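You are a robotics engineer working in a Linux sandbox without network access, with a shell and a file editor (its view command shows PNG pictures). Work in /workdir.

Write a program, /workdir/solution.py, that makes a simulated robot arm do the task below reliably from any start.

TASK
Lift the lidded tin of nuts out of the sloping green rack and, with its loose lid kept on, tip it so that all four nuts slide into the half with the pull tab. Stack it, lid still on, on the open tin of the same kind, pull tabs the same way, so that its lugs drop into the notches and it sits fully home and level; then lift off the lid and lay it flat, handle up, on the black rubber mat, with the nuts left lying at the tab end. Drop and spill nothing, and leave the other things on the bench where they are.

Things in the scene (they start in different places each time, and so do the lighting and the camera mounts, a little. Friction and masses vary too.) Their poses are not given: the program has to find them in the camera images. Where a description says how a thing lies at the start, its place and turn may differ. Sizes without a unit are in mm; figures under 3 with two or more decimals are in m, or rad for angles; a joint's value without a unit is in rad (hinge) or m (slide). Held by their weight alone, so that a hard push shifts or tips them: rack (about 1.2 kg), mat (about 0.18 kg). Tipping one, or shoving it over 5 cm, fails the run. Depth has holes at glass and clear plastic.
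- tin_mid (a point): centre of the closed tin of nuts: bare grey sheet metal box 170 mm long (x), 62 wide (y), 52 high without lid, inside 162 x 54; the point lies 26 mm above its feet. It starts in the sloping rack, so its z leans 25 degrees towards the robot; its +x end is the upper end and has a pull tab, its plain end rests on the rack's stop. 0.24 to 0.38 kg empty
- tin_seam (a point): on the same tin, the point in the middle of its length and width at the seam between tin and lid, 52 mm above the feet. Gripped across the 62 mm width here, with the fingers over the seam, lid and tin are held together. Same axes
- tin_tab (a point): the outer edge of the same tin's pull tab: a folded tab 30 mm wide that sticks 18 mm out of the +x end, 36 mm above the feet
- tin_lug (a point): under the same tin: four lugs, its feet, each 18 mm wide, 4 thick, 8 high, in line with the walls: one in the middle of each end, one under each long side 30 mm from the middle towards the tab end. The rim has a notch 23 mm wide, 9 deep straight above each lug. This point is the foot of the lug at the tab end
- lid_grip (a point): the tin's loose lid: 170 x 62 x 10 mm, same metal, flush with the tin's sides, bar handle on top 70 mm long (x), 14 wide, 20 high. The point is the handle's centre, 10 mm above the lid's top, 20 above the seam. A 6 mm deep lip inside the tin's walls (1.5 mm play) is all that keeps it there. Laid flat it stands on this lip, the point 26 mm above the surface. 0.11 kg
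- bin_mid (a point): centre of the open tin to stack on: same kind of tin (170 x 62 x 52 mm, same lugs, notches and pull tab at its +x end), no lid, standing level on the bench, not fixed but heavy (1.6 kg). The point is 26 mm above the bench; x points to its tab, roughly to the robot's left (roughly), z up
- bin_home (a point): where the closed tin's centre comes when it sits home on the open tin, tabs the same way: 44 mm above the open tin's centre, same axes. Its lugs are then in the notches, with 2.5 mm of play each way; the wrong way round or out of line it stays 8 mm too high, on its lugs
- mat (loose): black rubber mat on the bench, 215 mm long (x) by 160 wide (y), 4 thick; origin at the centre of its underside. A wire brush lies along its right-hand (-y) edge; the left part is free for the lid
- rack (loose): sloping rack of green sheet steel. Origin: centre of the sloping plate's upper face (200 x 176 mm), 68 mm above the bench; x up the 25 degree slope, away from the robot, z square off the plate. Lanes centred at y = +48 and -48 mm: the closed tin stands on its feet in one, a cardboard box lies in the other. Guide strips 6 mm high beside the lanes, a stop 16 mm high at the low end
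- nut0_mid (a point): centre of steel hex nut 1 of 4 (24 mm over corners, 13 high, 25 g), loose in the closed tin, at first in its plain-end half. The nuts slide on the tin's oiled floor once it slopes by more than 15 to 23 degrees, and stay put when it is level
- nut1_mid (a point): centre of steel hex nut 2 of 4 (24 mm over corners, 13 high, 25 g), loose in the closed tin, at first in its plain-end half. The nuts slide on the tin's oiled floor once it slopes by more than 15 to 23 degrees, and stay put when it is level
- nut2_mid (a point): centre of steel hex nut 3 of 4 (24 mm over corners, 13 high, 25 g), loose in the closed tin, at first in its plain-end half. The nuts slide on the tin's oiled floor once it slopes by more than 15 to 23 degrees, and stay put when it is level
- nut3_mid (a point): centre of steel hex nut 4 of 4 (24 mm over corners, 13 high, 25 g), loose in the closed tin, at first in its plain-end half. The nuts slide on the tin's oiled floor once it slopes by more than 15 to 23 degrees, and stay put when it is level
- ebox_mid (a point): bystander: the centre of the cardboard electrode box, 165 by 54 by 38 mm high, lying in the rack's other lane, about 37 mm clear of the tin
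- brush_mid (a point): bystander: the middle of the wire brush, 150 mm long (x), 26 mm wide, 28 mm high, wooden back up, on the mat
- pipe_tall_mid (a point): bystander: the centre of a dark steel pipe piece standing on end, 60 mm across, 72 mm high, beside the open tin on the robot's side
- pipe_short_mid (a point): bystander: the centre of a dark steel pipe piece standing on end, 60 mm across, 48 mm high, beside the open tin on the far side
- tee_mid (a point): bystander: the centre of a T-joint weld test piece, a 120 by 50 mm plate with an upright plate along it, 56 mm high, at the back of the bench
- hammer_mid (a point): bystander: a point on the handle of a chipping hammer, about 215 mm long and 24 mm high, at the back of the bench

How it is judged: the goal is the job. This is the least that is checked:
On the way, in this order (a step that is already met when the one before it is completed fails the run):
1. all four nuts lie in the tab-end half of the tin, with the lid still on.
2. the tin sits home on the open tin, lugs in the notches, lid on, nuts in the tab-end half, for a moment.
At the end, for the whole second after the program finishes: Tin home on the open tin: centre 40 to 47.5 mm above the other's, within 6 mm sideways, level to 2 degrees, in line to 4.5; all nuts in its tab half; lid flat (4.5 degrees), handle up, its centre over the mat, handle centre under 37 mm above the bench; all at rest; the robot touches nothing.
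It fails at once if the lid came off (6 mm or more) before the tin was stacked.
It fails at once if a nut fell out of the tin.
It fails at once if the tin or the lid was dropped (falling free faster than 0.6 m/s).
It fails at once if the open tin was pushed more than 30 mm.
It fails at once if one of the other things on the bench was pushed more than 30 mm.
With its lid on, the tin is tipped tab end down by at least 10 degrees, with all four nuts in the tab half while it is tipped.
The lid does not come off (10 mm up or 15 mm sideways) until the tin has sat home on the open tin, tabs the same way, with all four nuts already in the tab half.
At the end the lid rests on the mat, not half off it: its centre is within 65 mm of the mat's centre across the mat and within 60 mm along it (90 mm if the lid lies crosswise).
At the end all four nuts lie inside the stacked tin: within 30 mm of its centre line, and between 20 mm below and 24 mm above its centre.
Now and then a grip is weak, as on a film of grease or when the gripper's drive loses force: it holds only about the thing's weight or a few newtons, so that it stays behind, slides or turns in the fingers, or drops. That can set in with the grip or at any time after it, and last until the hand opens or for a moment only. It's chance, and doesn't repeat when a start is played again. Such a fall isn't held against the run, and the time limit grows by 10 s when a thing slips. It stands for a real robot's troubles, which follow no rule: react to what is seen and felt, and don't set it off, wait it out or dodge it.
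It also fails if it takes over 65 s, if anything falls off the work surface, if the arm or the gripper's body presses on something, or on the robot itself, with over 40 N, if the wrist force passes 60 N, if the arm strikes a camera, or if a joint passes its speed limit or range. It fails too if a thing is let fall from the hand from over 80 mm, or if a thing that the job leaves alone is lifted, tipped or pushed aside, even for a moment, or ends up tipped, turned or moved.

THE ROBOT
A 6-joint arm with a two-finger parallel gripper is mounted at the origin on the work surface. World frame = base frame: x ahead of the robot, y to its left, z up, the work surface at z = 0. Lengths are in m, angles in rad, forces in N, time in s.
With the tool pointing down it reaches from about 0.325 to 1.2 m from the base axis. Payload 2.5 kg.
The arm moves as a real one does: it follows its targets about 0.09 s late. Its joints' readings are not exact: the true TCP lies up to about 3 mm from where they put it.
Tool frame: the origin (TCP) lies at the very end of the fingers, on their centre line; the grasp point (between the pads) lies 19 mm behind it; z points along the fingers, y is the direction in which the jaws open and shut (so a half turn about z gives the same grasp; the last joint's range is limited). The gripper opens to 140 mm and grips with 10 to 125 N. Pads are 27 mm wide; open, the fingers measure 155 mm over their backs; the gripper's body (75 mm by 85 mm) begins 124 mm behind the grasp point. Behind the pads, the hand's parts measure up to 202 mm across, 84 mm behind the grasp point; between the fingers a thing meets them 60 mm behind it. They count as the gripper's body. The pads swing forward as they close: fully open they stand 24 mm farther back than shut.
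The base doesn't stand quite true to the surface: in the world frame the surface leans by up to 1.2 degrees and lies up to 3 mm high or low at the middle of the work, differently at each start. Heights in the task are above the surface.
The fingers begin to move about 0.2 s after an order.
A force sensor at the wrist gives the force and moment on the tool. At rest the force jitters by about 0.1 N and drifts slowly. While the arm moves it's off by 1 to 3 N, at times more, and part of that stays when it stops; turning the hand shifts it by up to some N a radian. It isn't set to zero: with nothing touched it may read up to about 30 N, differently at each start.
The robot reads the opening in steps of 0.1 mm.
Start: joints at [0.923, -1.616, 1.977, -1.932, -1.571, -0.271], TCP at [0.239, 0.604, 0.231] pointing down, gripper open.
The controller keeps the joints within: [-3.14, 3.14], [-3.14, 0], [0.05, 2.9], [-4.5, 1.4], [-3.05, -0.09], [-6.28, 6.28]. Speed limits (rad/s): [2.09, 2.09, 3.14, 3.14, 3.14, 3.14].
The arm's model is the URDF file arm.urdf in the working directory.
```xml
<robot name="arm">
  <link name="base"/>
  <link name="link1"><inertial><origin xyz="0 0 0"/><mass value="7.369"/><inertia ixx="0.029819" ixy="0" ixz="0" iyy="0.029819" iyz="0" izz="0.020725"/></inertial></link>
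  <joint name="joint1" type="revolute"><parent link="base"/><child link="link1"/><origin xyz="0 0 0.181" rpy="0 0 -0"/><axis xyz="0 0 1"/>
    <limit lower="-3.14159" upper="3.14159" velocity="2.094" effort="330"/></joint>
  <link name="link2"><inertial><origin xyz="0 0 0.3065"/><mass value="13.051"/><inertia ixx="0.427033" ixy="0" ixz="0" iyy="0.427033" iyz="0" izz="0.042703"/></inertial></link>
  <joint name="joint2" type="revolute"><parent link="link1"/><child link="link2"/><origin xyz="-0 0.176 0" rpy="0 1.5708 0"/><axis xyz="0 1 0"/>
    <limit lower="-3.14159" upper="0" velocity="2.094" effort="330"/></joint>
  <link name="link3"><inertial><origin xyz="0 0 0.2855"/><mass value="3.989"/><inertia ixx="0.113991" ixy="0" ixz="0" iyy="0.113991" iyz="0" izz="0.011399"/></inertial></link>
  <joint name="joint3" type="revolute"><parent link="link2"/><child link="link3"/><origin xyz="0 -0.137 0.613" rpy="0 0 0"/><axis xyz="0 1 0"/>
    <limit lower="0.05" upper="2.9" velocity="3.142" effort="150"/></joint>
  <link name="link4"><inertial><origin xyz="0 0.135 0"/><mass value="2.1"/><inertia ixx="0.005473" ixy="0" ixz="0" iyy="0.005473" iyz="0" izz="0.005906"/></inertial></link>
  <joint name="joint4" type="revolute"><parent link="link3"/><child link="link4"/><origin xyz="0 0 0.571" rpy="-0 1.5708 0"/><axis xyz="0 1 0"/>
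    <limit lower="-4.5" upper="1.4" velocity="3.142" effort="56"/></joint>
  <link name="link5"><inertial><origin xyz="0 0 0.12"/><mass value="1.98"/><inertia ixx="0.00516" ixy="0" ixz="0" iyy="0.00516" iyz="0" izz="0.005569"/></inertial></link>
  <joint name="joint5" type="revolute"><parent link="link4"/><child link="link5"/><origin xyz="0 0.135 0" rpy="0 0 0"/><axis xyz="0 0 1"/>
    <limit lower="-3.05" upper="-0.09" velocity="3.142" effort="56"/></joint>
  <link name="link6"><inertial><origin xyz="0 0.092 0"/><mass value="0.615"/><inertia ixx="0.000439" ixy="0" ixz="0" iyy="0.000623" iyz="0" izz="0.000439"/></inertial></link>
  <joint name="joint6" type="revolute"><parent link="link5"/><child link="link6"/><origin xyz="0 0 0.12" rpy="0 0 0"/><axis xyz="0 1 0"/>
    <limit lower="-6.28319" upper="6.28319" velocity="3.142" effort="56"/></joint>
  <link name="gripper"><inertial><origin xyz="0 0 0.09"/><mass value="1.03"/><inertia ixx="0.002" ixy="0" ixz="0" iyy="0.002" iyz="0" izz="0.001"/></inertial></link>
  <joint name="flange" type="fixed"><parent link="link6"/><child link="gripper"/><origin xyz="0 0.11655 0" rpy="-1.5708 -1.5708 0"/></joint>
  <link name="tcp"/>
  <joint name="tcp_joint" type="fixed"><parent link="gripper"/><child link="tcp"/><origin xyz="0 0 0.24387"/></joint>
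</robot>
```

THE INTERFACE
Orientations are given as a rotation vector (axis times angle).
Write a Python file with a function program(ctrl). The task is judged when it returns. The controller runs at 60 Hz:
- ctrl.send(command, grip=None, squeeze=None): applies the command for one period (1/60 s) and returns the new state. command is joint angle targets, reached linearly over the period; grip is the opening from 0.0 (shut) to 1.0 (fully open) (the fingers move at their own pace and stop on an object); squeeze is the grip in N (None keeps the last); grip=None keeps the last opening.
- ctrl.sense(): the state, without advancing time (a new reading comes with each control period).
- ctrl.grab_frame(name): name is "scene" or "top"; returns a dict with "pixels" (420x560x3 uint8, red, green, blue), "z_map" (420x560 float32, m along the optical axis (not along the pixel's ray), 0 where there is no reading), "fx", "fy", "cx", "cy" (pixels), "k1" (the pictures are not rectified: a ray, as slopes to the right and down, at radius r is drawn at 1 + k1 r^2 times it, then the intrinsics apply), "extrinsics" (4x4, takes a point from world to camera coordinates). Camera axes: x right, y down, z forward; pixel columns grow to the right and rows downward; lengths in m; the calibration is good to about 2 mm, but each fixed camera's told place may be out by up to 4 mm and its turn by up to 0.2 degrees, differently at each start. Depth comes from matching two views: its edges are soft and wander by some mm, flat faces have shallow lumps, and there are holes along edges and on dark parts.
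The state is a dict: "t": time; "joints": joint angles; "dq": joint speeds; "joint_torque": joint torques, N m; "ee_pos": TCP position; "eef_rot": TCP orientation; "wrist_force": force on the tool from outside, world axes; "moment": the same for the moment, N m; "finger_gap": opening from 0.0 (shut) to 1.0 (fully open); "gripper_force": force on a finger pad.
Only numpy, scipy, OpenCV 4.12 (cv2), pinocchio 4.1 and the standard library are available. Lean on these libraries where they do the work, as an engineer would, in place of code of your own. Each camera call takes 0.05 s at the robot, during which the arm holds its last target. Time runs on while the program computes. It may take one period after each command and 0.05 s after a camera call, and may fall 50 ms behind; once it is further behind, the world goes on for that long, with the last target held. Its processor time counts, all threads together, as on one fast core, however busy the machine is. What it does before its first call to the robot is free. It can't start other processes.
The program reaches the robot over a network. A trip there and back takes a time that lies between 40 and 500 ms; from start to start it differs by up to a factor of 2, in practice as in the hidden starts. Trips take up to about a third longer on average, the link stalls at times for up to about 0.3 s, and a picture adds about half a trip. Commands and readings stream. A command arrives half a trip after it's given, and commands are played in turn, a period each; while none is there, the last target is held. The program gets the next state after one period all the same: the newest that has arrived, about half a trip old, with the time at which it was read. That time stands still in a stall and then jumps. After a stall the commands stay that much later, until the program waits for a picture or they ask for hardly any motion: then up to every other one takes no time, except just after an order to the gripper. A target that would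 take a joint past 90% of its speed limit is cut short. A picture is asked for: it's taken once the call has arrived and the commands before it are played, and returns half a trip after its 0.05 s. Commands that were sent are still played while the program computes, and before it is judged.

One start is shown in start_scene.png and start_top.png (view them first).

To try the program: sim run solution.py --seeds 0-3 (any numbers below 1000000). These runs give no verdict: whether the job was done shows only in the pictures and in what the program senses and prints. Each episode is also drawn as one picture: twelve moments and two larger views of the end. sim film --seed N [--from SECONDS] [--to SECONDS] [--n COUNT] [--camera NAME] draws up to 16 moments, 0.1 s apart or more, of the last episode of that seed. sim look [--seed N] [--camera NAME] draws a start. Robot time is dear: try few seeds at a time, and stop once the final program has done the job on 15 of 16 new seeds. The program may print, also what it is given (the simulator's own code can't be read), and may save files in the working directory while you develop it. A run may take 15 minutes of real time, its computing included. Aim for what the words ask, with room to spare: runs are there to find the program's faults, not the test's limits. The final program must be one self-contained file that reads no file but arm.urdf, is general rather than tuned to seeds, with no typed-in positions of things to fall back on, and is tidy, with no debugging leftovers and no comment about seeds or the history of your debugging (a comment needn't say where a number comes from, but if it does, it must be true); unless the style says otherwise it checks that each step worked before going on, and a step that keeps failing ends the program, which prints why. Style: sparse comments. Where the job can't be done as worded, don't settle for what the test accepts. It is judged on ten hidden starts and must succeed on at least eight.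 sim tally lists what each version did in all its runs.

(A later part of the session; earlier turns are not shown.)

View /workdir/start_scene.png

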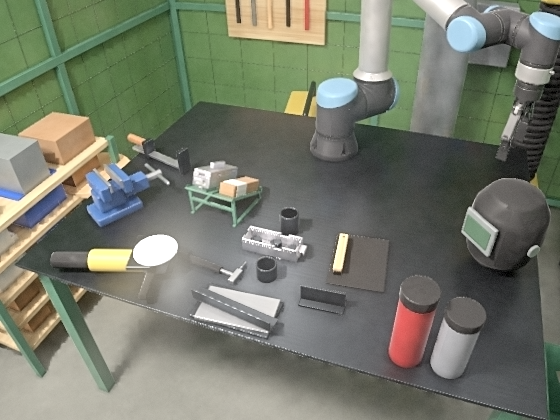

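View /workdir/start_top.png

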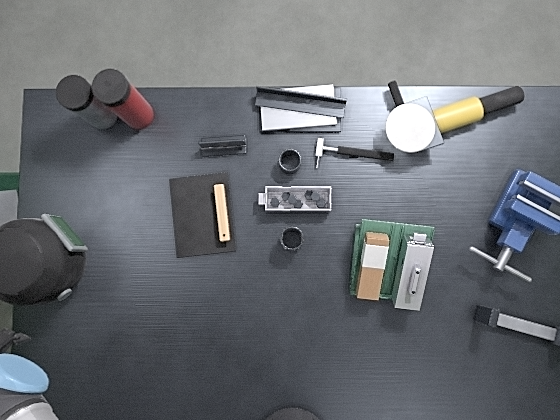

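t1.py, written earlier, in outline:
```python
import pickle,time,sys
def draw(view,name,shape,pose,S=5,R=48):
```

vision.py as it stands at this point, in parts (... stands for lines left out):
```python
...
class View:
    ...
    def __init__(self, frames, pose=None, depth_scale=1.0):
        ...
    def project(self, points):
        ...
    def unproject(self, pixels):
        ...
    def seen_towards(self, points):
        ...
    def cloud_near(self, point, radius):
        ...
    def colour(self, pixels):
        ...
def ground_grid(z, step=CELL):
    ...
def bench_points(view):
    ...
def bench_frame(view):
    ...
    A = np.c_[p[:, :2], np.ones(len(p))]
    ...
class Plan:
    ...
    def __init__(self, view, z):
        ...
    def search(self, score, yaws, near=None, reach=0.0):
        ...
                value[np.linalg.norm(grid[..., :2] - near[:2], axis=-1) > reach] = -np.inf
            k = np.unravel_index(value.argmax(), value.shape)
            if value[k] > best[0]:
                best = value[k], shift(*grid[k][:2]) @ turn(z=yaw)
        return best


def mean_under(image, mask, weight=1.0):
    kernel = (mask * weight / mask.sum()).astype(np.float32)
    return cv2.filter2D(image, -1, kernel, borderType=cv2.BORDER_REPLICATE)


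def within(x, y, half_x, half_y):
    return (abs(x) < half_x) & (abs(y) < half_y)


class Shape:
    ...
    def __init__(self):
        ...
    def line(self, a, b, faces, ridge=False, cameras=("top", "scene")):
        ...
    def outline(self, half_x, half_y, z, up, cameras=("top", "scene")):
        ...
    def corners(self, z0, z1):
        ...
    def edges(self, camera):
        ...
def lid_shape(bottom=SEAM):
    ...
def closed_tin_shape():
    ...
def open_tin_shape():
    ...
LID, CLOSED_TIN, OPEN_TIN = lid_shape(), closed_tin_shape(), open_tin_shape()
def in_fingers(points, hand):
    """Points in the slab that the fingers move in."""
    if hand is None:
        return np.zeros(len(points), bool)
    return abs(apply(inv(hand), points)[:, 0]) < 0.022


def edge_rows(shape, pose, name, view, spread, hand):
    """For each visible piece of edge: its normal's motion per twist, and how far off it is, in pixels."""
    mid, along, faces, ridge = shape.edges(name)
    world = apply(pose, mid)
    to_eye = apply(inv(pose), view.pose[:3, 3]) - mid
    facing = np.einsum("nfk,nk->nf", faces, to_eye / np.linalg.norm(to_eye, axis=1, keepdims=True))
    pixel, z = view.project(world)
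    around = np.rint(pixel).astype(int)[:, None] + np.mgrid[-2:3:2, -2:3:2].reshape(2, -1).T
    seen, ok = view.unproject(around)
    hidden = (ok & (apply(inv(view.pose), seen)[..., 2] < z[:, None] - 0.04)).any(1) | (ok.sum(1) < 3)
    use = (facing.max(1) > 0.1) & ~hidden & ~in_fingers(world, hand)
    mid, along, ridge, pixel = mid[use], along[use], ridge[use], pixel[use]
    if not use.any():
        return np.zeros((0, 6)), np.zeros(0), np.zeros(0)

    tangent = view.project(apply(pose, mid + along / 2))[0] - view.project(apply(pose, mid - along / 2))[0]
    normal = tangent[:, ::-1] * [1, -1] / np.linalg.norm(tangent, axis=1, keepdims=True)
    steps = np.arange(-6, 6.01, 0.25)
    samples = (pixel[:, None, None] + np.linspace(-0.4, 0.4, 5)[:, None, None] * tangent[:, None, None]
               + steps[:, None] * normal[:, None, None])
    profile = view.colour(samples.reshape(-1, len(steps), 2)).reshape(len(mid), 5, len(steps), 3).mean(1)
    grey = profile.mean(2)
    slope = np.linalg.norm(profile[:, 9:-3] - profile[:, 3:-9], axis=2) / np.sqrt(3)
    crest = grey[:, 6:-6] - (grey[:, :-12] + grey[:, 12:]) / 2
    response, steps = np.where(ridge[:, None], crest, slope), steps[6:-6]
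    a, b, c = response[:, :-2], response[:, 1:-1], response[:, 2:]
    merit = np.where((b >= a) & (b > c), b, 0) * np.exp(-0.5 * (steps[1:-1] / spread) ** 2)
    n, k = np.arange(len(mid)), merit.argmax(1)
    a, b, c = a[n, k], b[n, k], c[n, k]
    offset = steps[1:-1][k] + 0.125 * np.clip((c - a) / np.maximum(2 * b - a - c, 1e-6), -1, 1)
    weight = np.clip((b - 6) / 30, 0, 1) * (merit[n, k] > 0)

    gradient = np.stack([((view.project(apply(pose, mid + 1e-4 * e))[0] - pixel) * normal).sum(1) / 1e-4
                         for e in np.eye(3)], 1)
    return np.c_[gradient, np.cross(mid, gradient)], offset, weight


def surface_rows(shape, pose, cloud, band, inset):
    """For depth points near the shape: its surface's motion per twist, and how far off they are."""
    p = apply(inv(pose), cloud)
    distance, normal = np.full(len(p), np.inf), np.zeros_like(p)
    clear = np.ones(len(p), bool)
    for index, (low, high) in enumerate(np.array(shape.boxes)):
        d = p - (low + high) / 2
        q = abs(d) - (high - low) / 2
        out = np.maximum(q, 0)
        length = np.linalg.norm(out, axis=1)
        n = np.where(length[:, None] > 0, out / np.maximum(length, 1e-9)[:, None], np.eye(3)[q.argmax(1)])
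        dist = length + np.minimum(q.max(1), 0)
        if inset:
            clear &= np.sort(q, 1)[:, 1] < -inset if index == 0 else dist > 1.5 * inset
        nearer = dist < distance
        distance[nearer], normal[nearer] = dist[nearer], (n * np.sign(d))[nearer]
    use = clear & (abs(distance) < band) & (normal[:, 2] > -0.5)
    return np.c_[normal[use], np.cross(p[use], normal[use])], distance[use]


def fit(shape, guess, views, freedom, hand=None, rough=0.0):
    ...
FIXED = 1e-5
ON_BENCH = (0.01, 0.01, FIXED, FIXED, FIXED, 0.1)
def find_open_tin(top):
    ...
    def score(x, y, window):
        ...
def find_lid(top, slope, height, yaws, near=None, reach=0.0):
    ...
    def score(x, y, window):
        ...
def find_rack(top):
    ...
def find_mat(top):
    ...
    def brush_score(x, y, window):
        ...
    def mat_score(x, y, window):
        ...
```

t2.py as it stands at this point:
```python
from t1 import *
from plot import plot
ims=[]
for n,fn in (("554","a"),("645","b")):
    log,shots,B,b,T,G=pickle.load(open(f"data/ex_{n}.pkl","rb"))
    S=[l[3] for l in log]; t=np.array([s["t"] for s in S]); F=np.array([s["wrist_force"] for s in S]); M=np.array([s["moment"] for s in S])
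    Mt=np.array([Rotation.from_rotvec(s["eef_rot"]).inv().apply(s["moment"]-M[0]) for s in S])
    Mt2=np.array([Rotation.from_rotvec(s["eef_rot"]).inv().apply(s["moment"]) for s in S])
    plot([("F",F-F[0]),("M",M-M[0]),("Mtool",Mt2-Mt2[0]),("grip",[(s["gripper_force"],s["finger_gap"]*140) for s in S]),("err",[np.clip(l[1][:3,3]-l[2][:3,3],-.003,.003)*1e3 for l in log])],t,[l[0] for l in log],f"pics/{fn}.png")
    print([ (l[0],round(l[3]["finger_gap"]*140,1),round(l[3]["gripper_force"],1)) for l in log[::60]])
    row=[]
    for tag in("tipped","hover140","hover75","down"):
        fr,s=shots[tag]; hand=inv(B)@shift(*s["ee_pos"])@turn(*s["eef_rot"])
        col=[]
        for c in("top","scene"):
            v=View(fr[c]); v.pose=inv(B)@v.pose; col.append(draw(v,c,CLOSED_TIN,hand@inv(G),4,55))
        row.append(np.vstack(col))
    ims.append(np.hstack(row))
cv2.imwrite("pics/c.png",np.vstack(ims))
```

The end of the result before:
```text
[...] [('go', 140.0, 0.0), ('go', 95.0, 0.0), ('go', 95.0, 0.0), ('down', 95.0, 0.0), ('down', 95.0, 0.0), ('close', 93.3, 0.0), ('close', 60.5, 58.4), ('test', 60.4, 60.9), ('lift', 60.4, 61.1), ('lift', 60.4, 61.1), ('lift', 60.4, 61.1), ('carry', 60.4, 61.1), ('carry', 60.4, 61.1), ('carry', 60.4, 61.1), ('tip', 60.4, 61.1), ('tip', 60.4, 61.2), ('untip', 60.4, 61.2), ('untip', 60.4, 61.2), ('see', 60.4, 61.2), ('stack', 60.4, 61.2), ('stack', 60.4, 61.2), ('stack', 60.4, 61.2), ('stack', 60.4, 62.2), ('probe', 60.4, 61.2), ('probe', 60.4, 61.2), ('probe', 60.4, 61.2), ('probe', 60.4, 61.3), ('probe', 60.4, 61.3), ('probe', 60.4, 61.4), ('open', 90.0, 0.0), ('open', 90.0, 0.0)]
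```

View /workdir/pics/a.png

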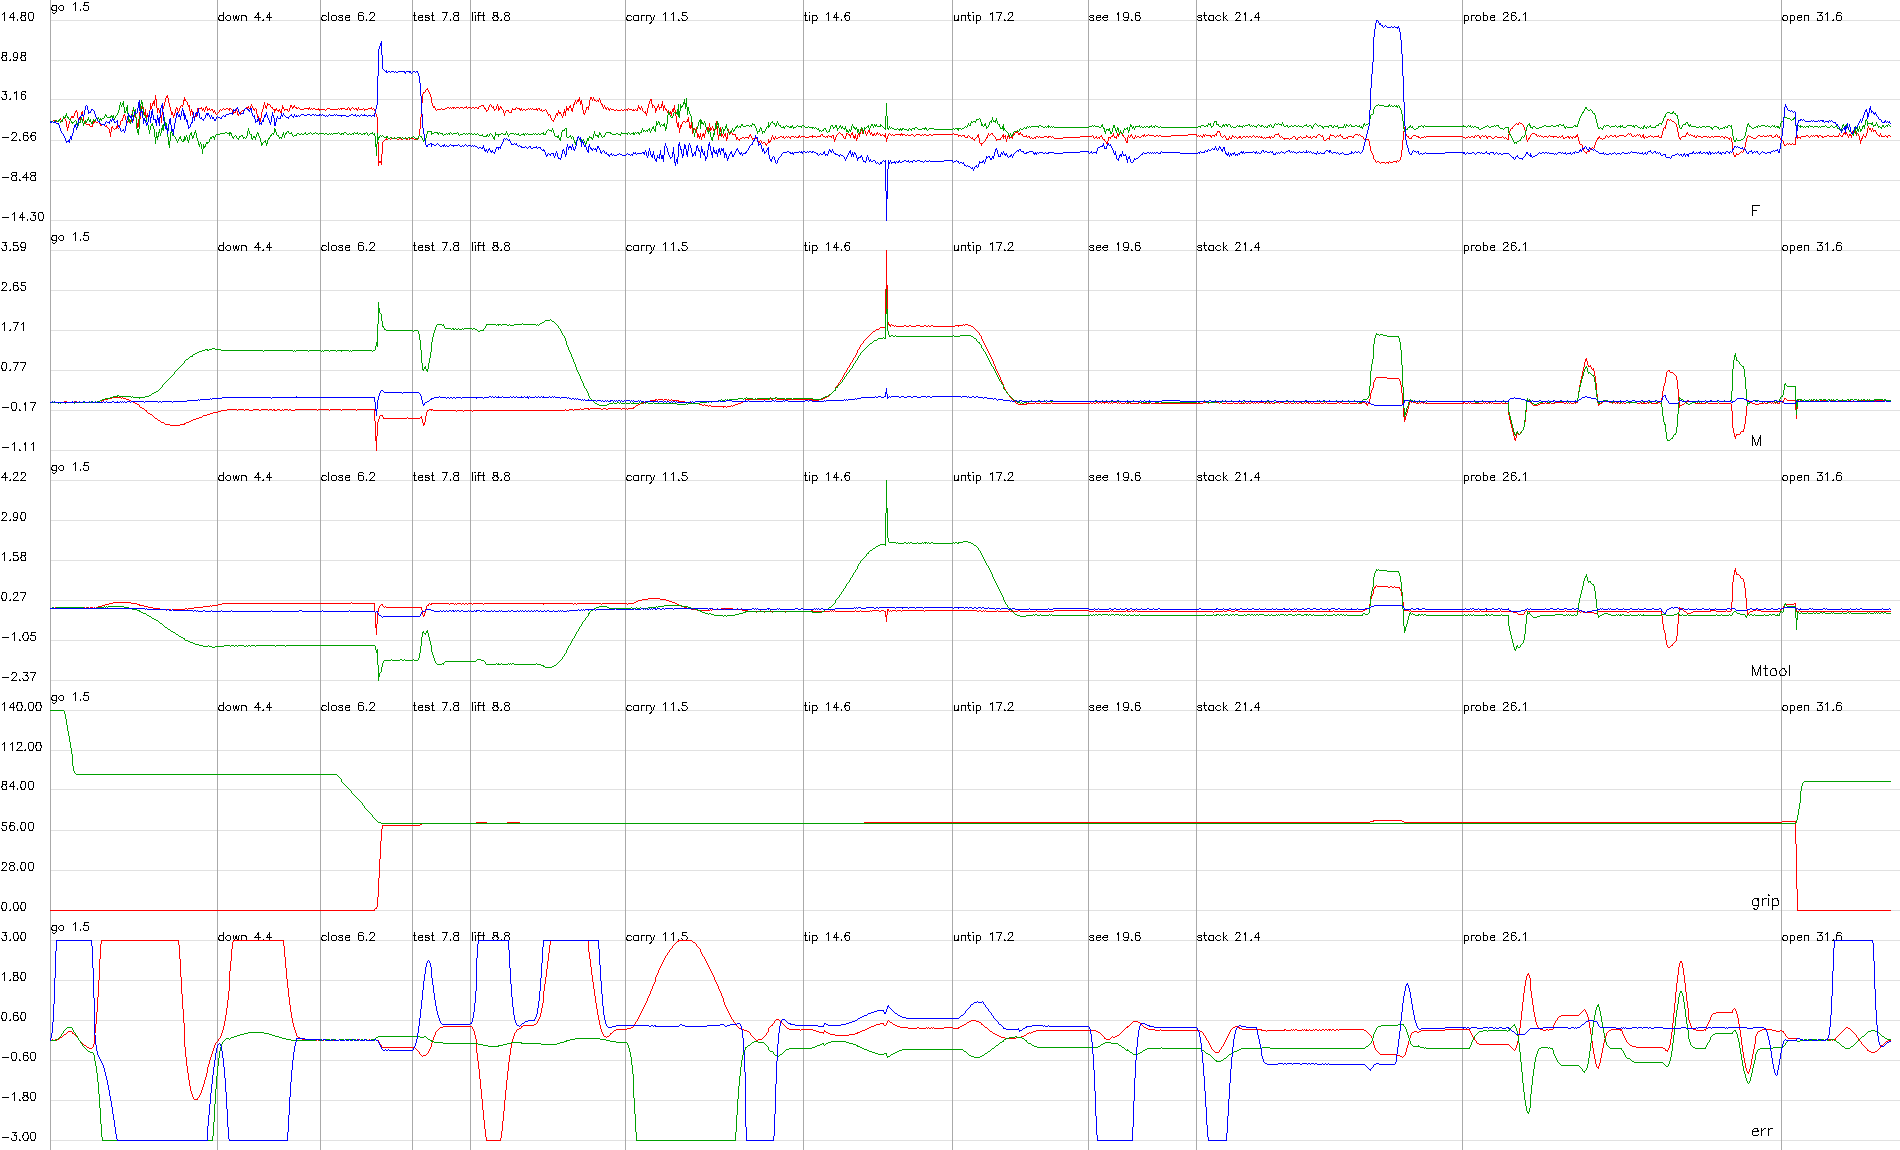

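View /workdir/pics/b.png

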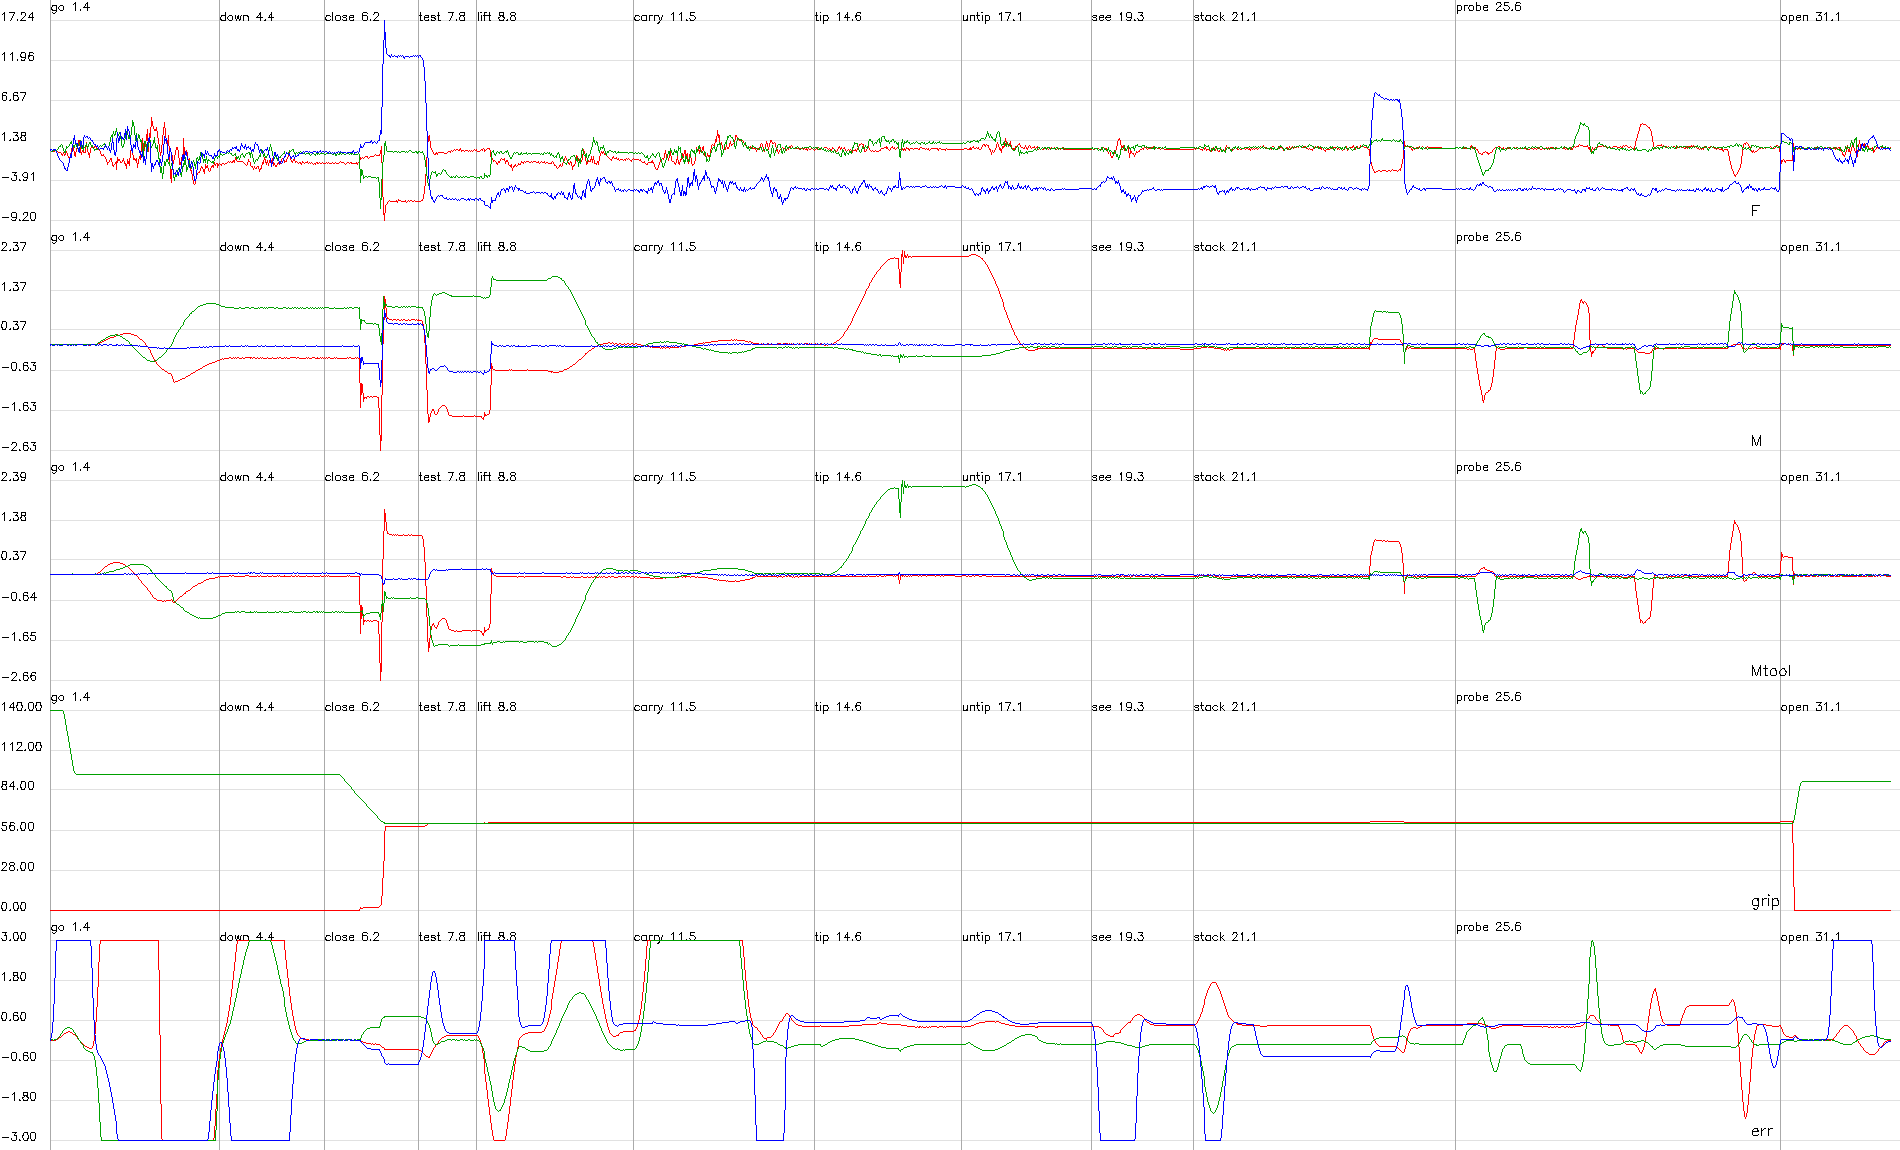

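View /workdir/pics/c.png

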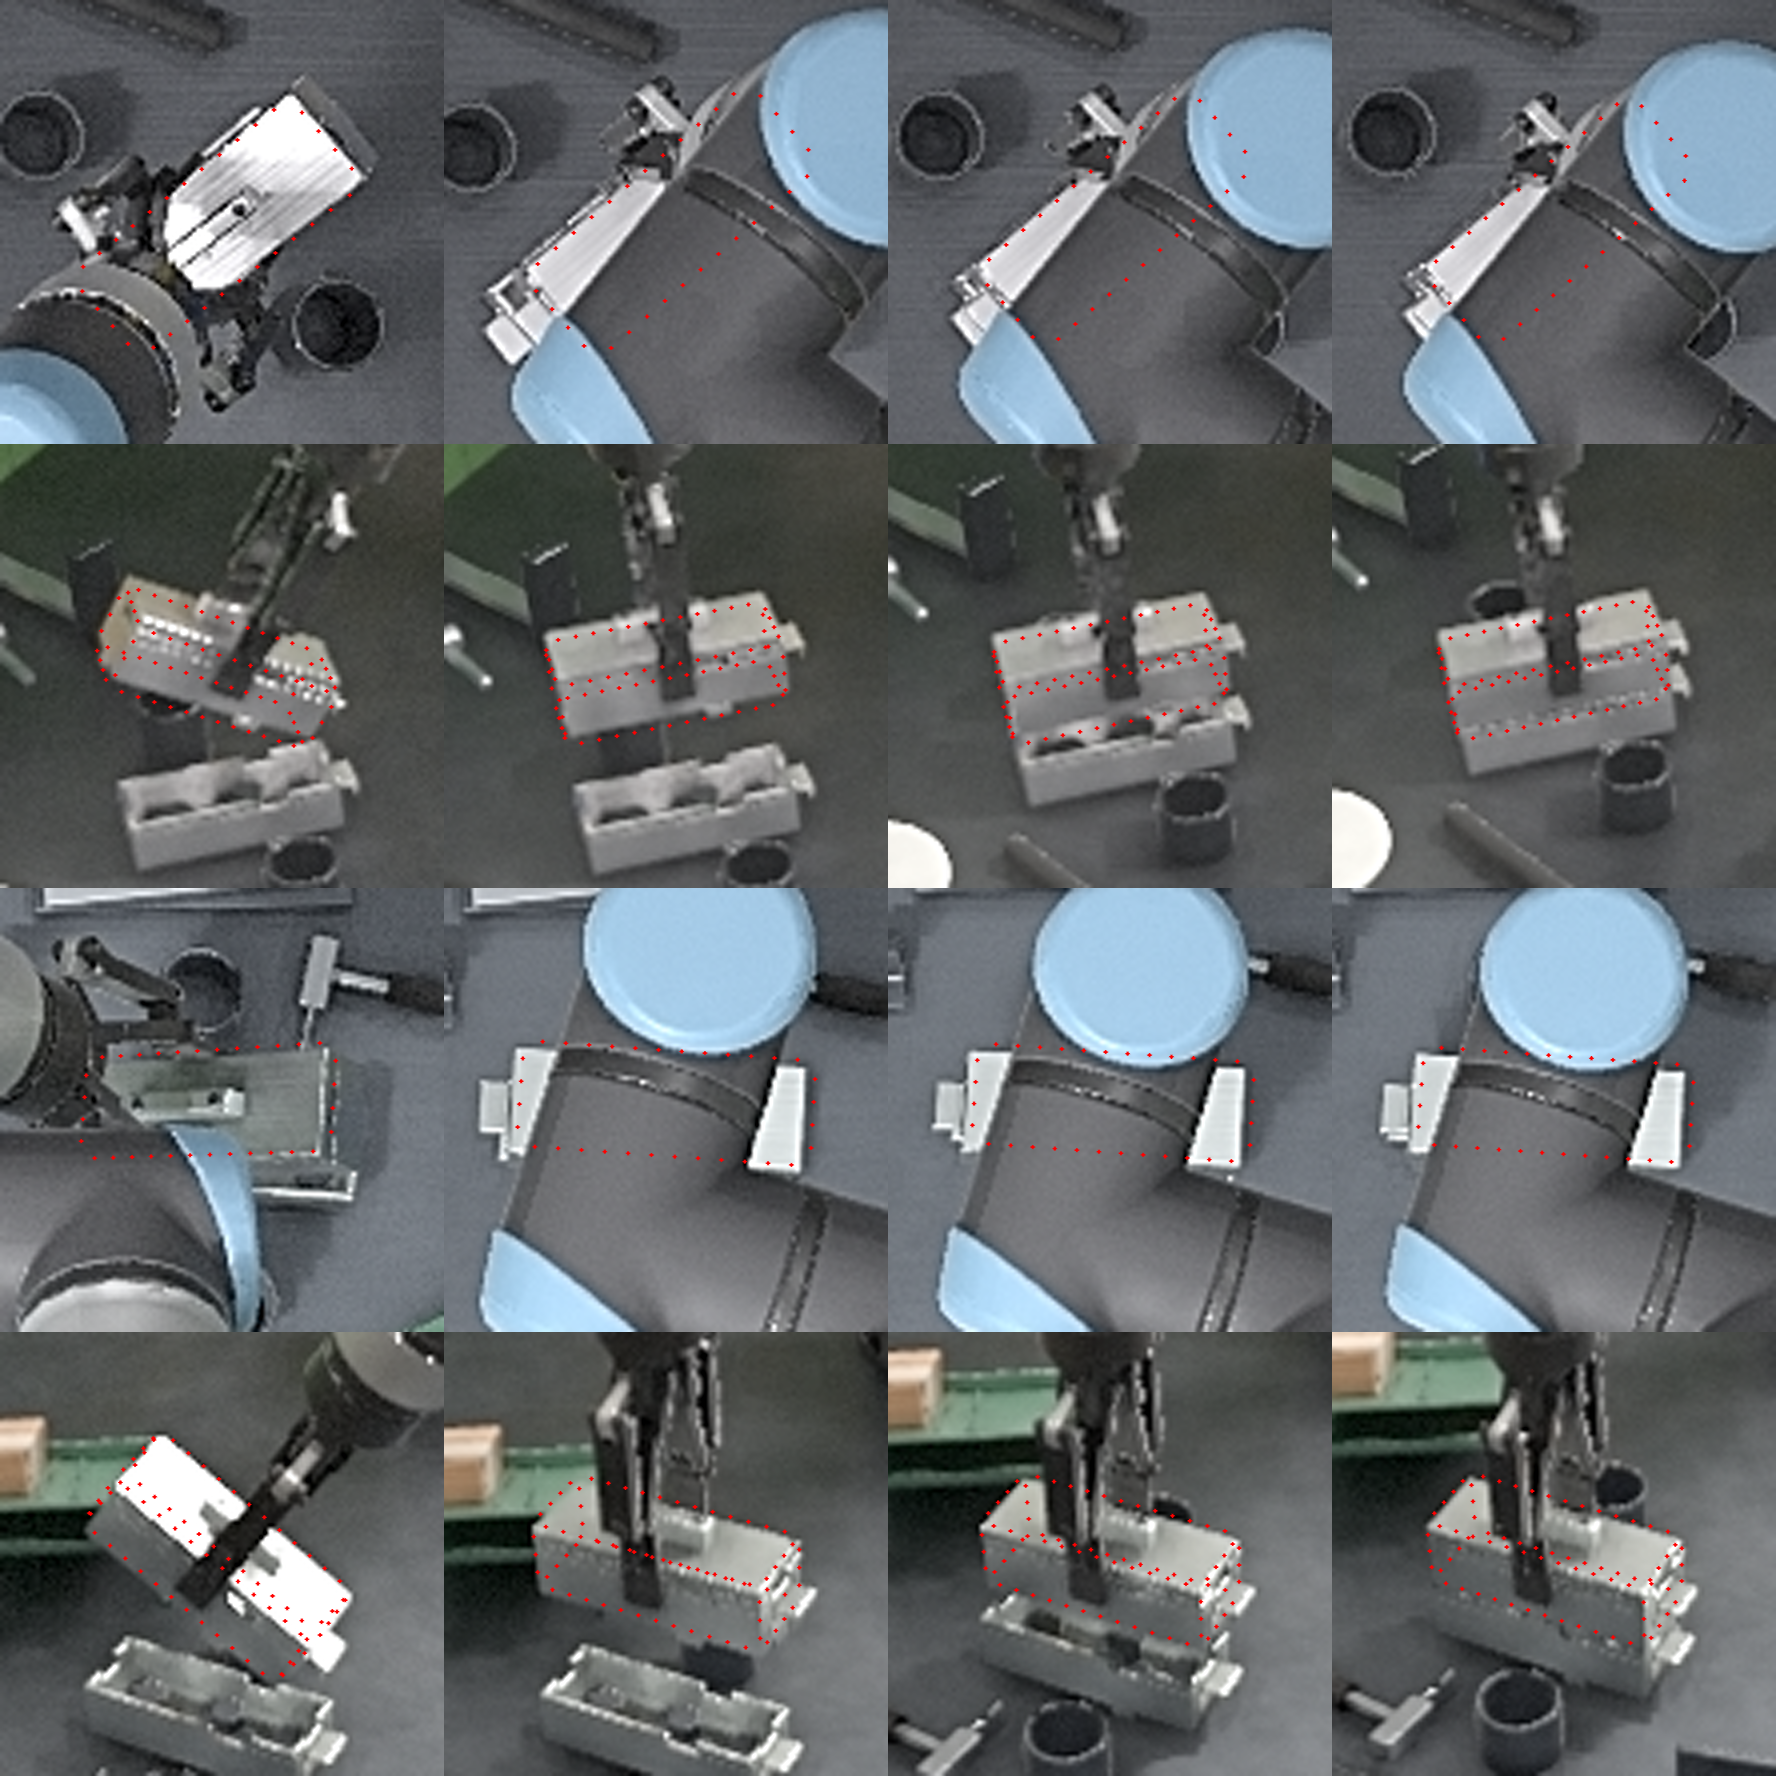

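```bash
cd /workdir; python - <<'E'
s=open("vision.py").read()
a=s.index("def edge_rows"); b=s.index("def surface_rows")
s=s[:a]+'''def edge_responses(shape, pose, name, view, hand, reach):
    """Edge strength across each visible piece of edge, up to reach pixels either way.

    Returns the pieces' motion in pixels per twist, their normals, the steps and the strengths.
    """
    mid, along, faces, ridge = shape.edges(name)
    world = apply(pose, mid)
    to_eye = apply(inv(pose), view.pose[:3, 3]) - mid
    facing = np.einsum("nfk,nk->nf", faces, to_eye / np.linalg.norm(to_eye, axis=1, keepdims=True))
    pixel, z = view.project(world)
    seen, ok = view.unproject(np.rint(pixel).astype(int)[:, None] + np.mgrid[-1:2, -1:2].reshape(2, -1).T)
    hidden = (ok & (apply(inv(view.pose), seen)[..., 2] < z[:, None] - 0.04)).any(1) | (ok.sum(1) < 3)
    use = (facing.max(1) > 0.05) & ~hidden & ~in_fingers(world, hand)
    if name == "scene":
        use &= facing.min(1) < 0.05

    tangent = view.project(apply(pose, mid + along / 2))[0] - view.project(apply(pose, mid - along / 2))[0]
    normal = tangent[:, ::-1] * [1, -1] / np.linalg.norm(tangent, axis=1, keepdims=True)
    steps = np.arange(-reach - 1.5, reach + 1.6, 0.25)
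    samples = (pixel[:, None, None] + np.linspace(-0.4, 0.4, 5)[:, None, None] * tangent[:, None, None]
               + steps[:, None] * normal[:, None, None])
    profile = view.colour(samples.reshape(-1, len(steps), 2)).reshape(len(mid), 5, len(steps), 3).mean(1)
    grey = profile.mean(2)
    slope = np.linalg.norm(profile[:, 9:-3] - profile[:, 3:-9], axis=2) / np.sqrt(3)
    crest = grey[:, 6:-6] - (grey[:, :-12] + grey[:, 12:]) / 2
    gradient = np.stack([((view.project(apply(pose, mid + 1e-4 * e))[0] - pixel) * normal).sum(1) / 1e-4
                         for e in np.eye(3)], 1)
    J = np.c_[gradient, np.cross(mid, gradient)]
    return J[use], normal[use], steps[6:-6], np.where(ridge[:, None], crest, slope)[use]


def edge_rows(shape, pose, name, view, spread, hand):
    """For each visible piece of edge: its motion per twist, how far off it is in pixels, and a weight."""
    J, _, steps, response = edge_responses(shape, pose, name, view, hand, 4.5)
    a, b, c = response[:, :-2], response[:, 1:-1], response[:, 2:]
    merit = np.where((b >= a) & (b > c), b, 0) * np.exp(-0.5 * (steps[1:-1] / spread) ** 2)
    n, k = np.arange(len(J)), merit.argmax(1)
    a, b, c = a[n, k], b[n, k], c[n, k]
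    offset = steps[1:-1][k] + 0.125 * np.clip((c - a) / np.maximum(2 * b - a - c, 1e-6), -1, 1)
    return J, offset, np.clip((b - 6) / 30, 0, 1) * (merit[n, k] > 0)


def picture_shift(shape, pose, name, view):
    """The move across the line of sight that lays the most edges on edges in the picture."""
    _, normal, steps, response = edge_responses(shape, pose, name, view, None, 10)
    shifts = np.mgrid[-7:7.1:0.5, -7:7.1:0.5].reshape(2, -1).T
    k = np.rint((shifts @ normal.T - steps[0]) / 0.25).astype(int)
    votes = np.sqrt(response.clip(0, 80))[np.arange(len(normal)), k].sum(1)
    return view.pose[:3, :2] @ (shifts[votes.argmax()] / view.focal * view.project(pose[:3, 3])[1])


def register_scene(scene, open_tin):
    """Move the scene camera and scale its depth until it agrees with the top camera at the open tin."""
    seen = shift(*picture_shift(OPEN_TIN, open_tin, "scene", scene)) @ open_tin
    seen, support = fit(OPEN_TIN, seen, {"scene": scene}, (0.004, 0.004, 0.004, FIXED, FIXED, FIXED))
    error, sight = seen[:3, 3] - open_tin[:3, 3], open_tin[:3, 3] - scene.pose[:3, 3]
    scene.pose = shift(*(sight * (error @ sight) / (sight @ sight) - error)) @ scene.pose
    p = bench_points(scene)
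    z = p[np.linalg.norm(p - open_tin[:3, 3], axis=1) < 0.25, 2]
    bench = np.median(z)
    for _ in range(3):
        bench = np.median(z[abs(z - bench) < 0.006])
    return scene.pose, scene.pose[2, 3] / (scene.pose[2, 3] - bench), support


'''+s[b:]
s=s.replace('''        return mean_under(crest, rim) + mean_under(raised, body / body.sum() - around / around.sum(), 1.0) * 0 \\
            + mean_under(raised, body) - mean_under(raised, around)''','''        kernel = rim / rim.sum(), body / body.sum() - around / around.sum()
        return correlate(crest, kernel[0]) + correlate(raised, kernel[1])''')
s=s.replace('''def mean_under(image, mask, weight=1.0):
    kernel = (mask * weight / mask.sum()).astype(np.float32)
    return cv2.filter2D(image, -1, kernel, borderType=cv2.BORDER_REPLICATE)
''','''def correlate(image, kernel):
    return cv2.filter2D(image, -1, kernel.astype(np.float32), borderType=cv2.BORDER_REPLICATE)


def mean_under(image, mask, weight=1.0):
    return correlate(image, mask * weight / mask.sum())
''')
open("vision.py","w").write(s)
E
cat > t3.py <<'E'
from t1 import *
ims=[]
for n,truth in (("554",(0.4-1.15,-1.8-.85,76.1-1.1)),("645",(5.6+1.6,4.9+.4,74.2-.5))):
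    log,shots,B,b,T,G=pickle.load(open(f"data/ex_{n}.pkl","rb"))
    for tg in ("carry","untip"):
        L=[l for l in log if l[0]==tg][-15:]; print(tg,np.mean([Rotation.from_rotvec(l[3]["eef_rot"]).inv().apply(l[3]["moment"]) for l in L],0).round(3))
    fr=shots["start"][0]; top=View(fr["top"]); top.pose=inv(B)@top.pose; sc=View(fr["scene"]); sc.pose=inv(B)@sc.pose
    p0=sc.pose; sp,k,sup=register_scene(sc,b); print("reg",(sp-p0)[:3,3].round(4),k,sup,"truth",truth)
    row=[np.vstack([draw(top,"top",OPEN_TIN,b,5,42),draw(sc,"scene",OPEN_TIN,b,5,42)])]
    for tag in("tipped","hover140","hover75"):
        fr,s=shots[tag]; hand=inv(B)@shift(*s["ee_pos"])@turn(*s["eef_rot"])
        V={"top":View(fr["top"],top.pose),"scene":View(fr["scene"],sp,k)}
        for use in (["top"],["scene"],["top","scene"]):
            t=time.process_time()
            P,sup=fit(CLOSED_TIN,hand@inv(G),{c:V[c] for c in use},(.008,.008,.008,.003,.05,.003),hand,rough=.015)
            print(tag,use,d(inv(b)@P),d(G@inv(hand)@P),sup,round(time.process_time()-t,2))
        row.append(np.vstack([draw(V[c],c,CLOSED_TIN,P,5,42) for c in V]))
    ims.append(np.hstack(row))
cv2.imwrite("pics/c.png",np.vstack(ims))
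E
OMP_NUM_THREADS=1 python t3.py
```

View /workdir/pics/c.png

```text
carry [-0.236  0.104  0.05 ]
untip [-0.234 -0.009  0.046]
reg [ 0.0076 -0.0006 -0.0074] 0.9991184936962688 {'scene': np.float64(31.371031903340093)} truth (-0.7499999999999999, -2.65, 75.0)
tipped ['top'] [-12.9  -1.4 145.    0.   31.6   0. ] [-0.7 -1.5  1.5  0.  -1.3 -0. ] {'top': np.float64(11.0)} 0.03
tipped ['scene'] [-14.   -0.8 141.3   0.   32.7   0. ] [ 0.4 -0.9 -2.2  0.  -0.3  0. ] {'scene': np.float64(10.910908496381465)} 0.04
tipped ['top', 'scene'] [-14.2  -1.4 144.4   0.   32.4   0. ] [-1.4 -1.5  0.3 -0.  -0.5  0. ] {'top': np.float64(11.0), 'scene': np.float64(10.068012797194577)} 0.06
hover140 ['top'] [  1.3  -1.4 141.2   0.   -0.5  -0. ] [ 1.  -1.5  1.6  0.  -0.5 -0. ] {'top': np.float64(6.0)} 0.03
hover140 ['scene'] [ -2.4  -1.1 137.8   0.   -1.2  -0. ] [-2.8 -1.1 -1.8  0.  -1.1 -0. ] {'scene': np.float64(22.542175962742657)} 0.03
hover140 ['top', 'scene'] [ -1.3  -1.4 138.6  -0.   -1.9  -0. ] [-1.7 -1.5 -1.  -0.  -1.8 -0. ] {'top': np.float64(6.0), 'scene': np.float64(21.23570497252043)} 0.06
hover75 ['top'] [ 1.1 -1.8 75.9  0.  -0.2 -0. ] [ 0.7 -1.9  1.3  0.  -0.2 -0. ] {'top': np.float64(6.0)} 0.02
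hover75 ['scene'] [-2.2 -1.7 74.3  0.  -0.4 -0. ] [-2.6 -1.7 -0.3 -0.  -0.4 -0. ] {'scene': np.float64(25.672543901683404)} 0.04
hover75 ['top', 'scene'] [ 0.7 -1.8 74.6 -0.  -0.5  0. ] [ 0.3 -1.9 -0.  -0.  -0.5  0. ] {'top': np.float64(6.0), 'scene': np.float64(16.237026087682498)} 0.06
carry [-0.057 -0.049  0.059]
untip [-0.054 -0.164  0.06 ]
reg [-0.0053  0.0064  0.0023] 0.9983966252736602 {'scene': np.float64(25.08558167269848)} truth (7.199999999999999, 5.300000000000001, 73.7)
tipped ['top'] [ -7.    1.3 143.    0.1  32.3   0.1] [ 5.7  0.9  3.2  0.  -0.7  0. ] {'top': np.float64(8.837956592294839)} 0.03
tipped ['scene'] [ -6.4   5.6 139.9   0.1  32.4   0.1] [ 8.   5.2  0.9 -0.  -0.6  0. ] {'scene': np.float64(11.997854648254101)} 0.04
tipped ['top', 'scene'] [ -6.7   5.1 141.7   0.1  33.3   0.1] [ 6.6  4.6  2.2 -0.   0.3  0. ] {'top': np.float64(9.056606457454084), 'scene': np.float64(12.0)} 0.06
hover140 ['top'] [  5.8   4.8 139.1   0.1  -0.4  -0. ] [ 5.7  4.3 -0.4 -0.  -0.4 -0. ] {'top': np.float64(10.0)} 0.02
hover140 ['scene'] [  6.7   5.  137.8   0.1  -0.2   0. ] [ 6.6  4.6 -1.7  0.  -0.2  0. ] {'scene': np.float64(19.630814069267686)} 0.04
hover140 ['top', 'scene'] [  6.    4.9 138.2   0.1  -0.4  -0. ] [ 6.   4.4 -1.3  0.  -0.4 -0. ] {'top': np.float64(9.0), 'scene': np.float64(18.197228382381525)} 0.06
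hover75 ['top'] [ 5.6  5.  74.2  0.1 -0.1  0.1] [ 5.5  4.5 -0.4 -0.  -0.1  0.1] {'top': np.float64(12.0)} 0.02
hover75 ['scene'] [ 6.4  5.4 73.6  0.1  0.2  0. ] [ 6.3  4.9 -1.  -0.   0.2  0. ] {'scene': np.float64(20.40616010530374)} 0.04
hover75 ['top', 'scene'] [ 5.9  5.1 73.4  0.1 -0.2  0.1] [ 5.8  4.7 -1.1 -0.  -0.2  0.1] {'top': np.float64(11.0), 'scene': np.float64(21.933303590385314)} 0.06
```

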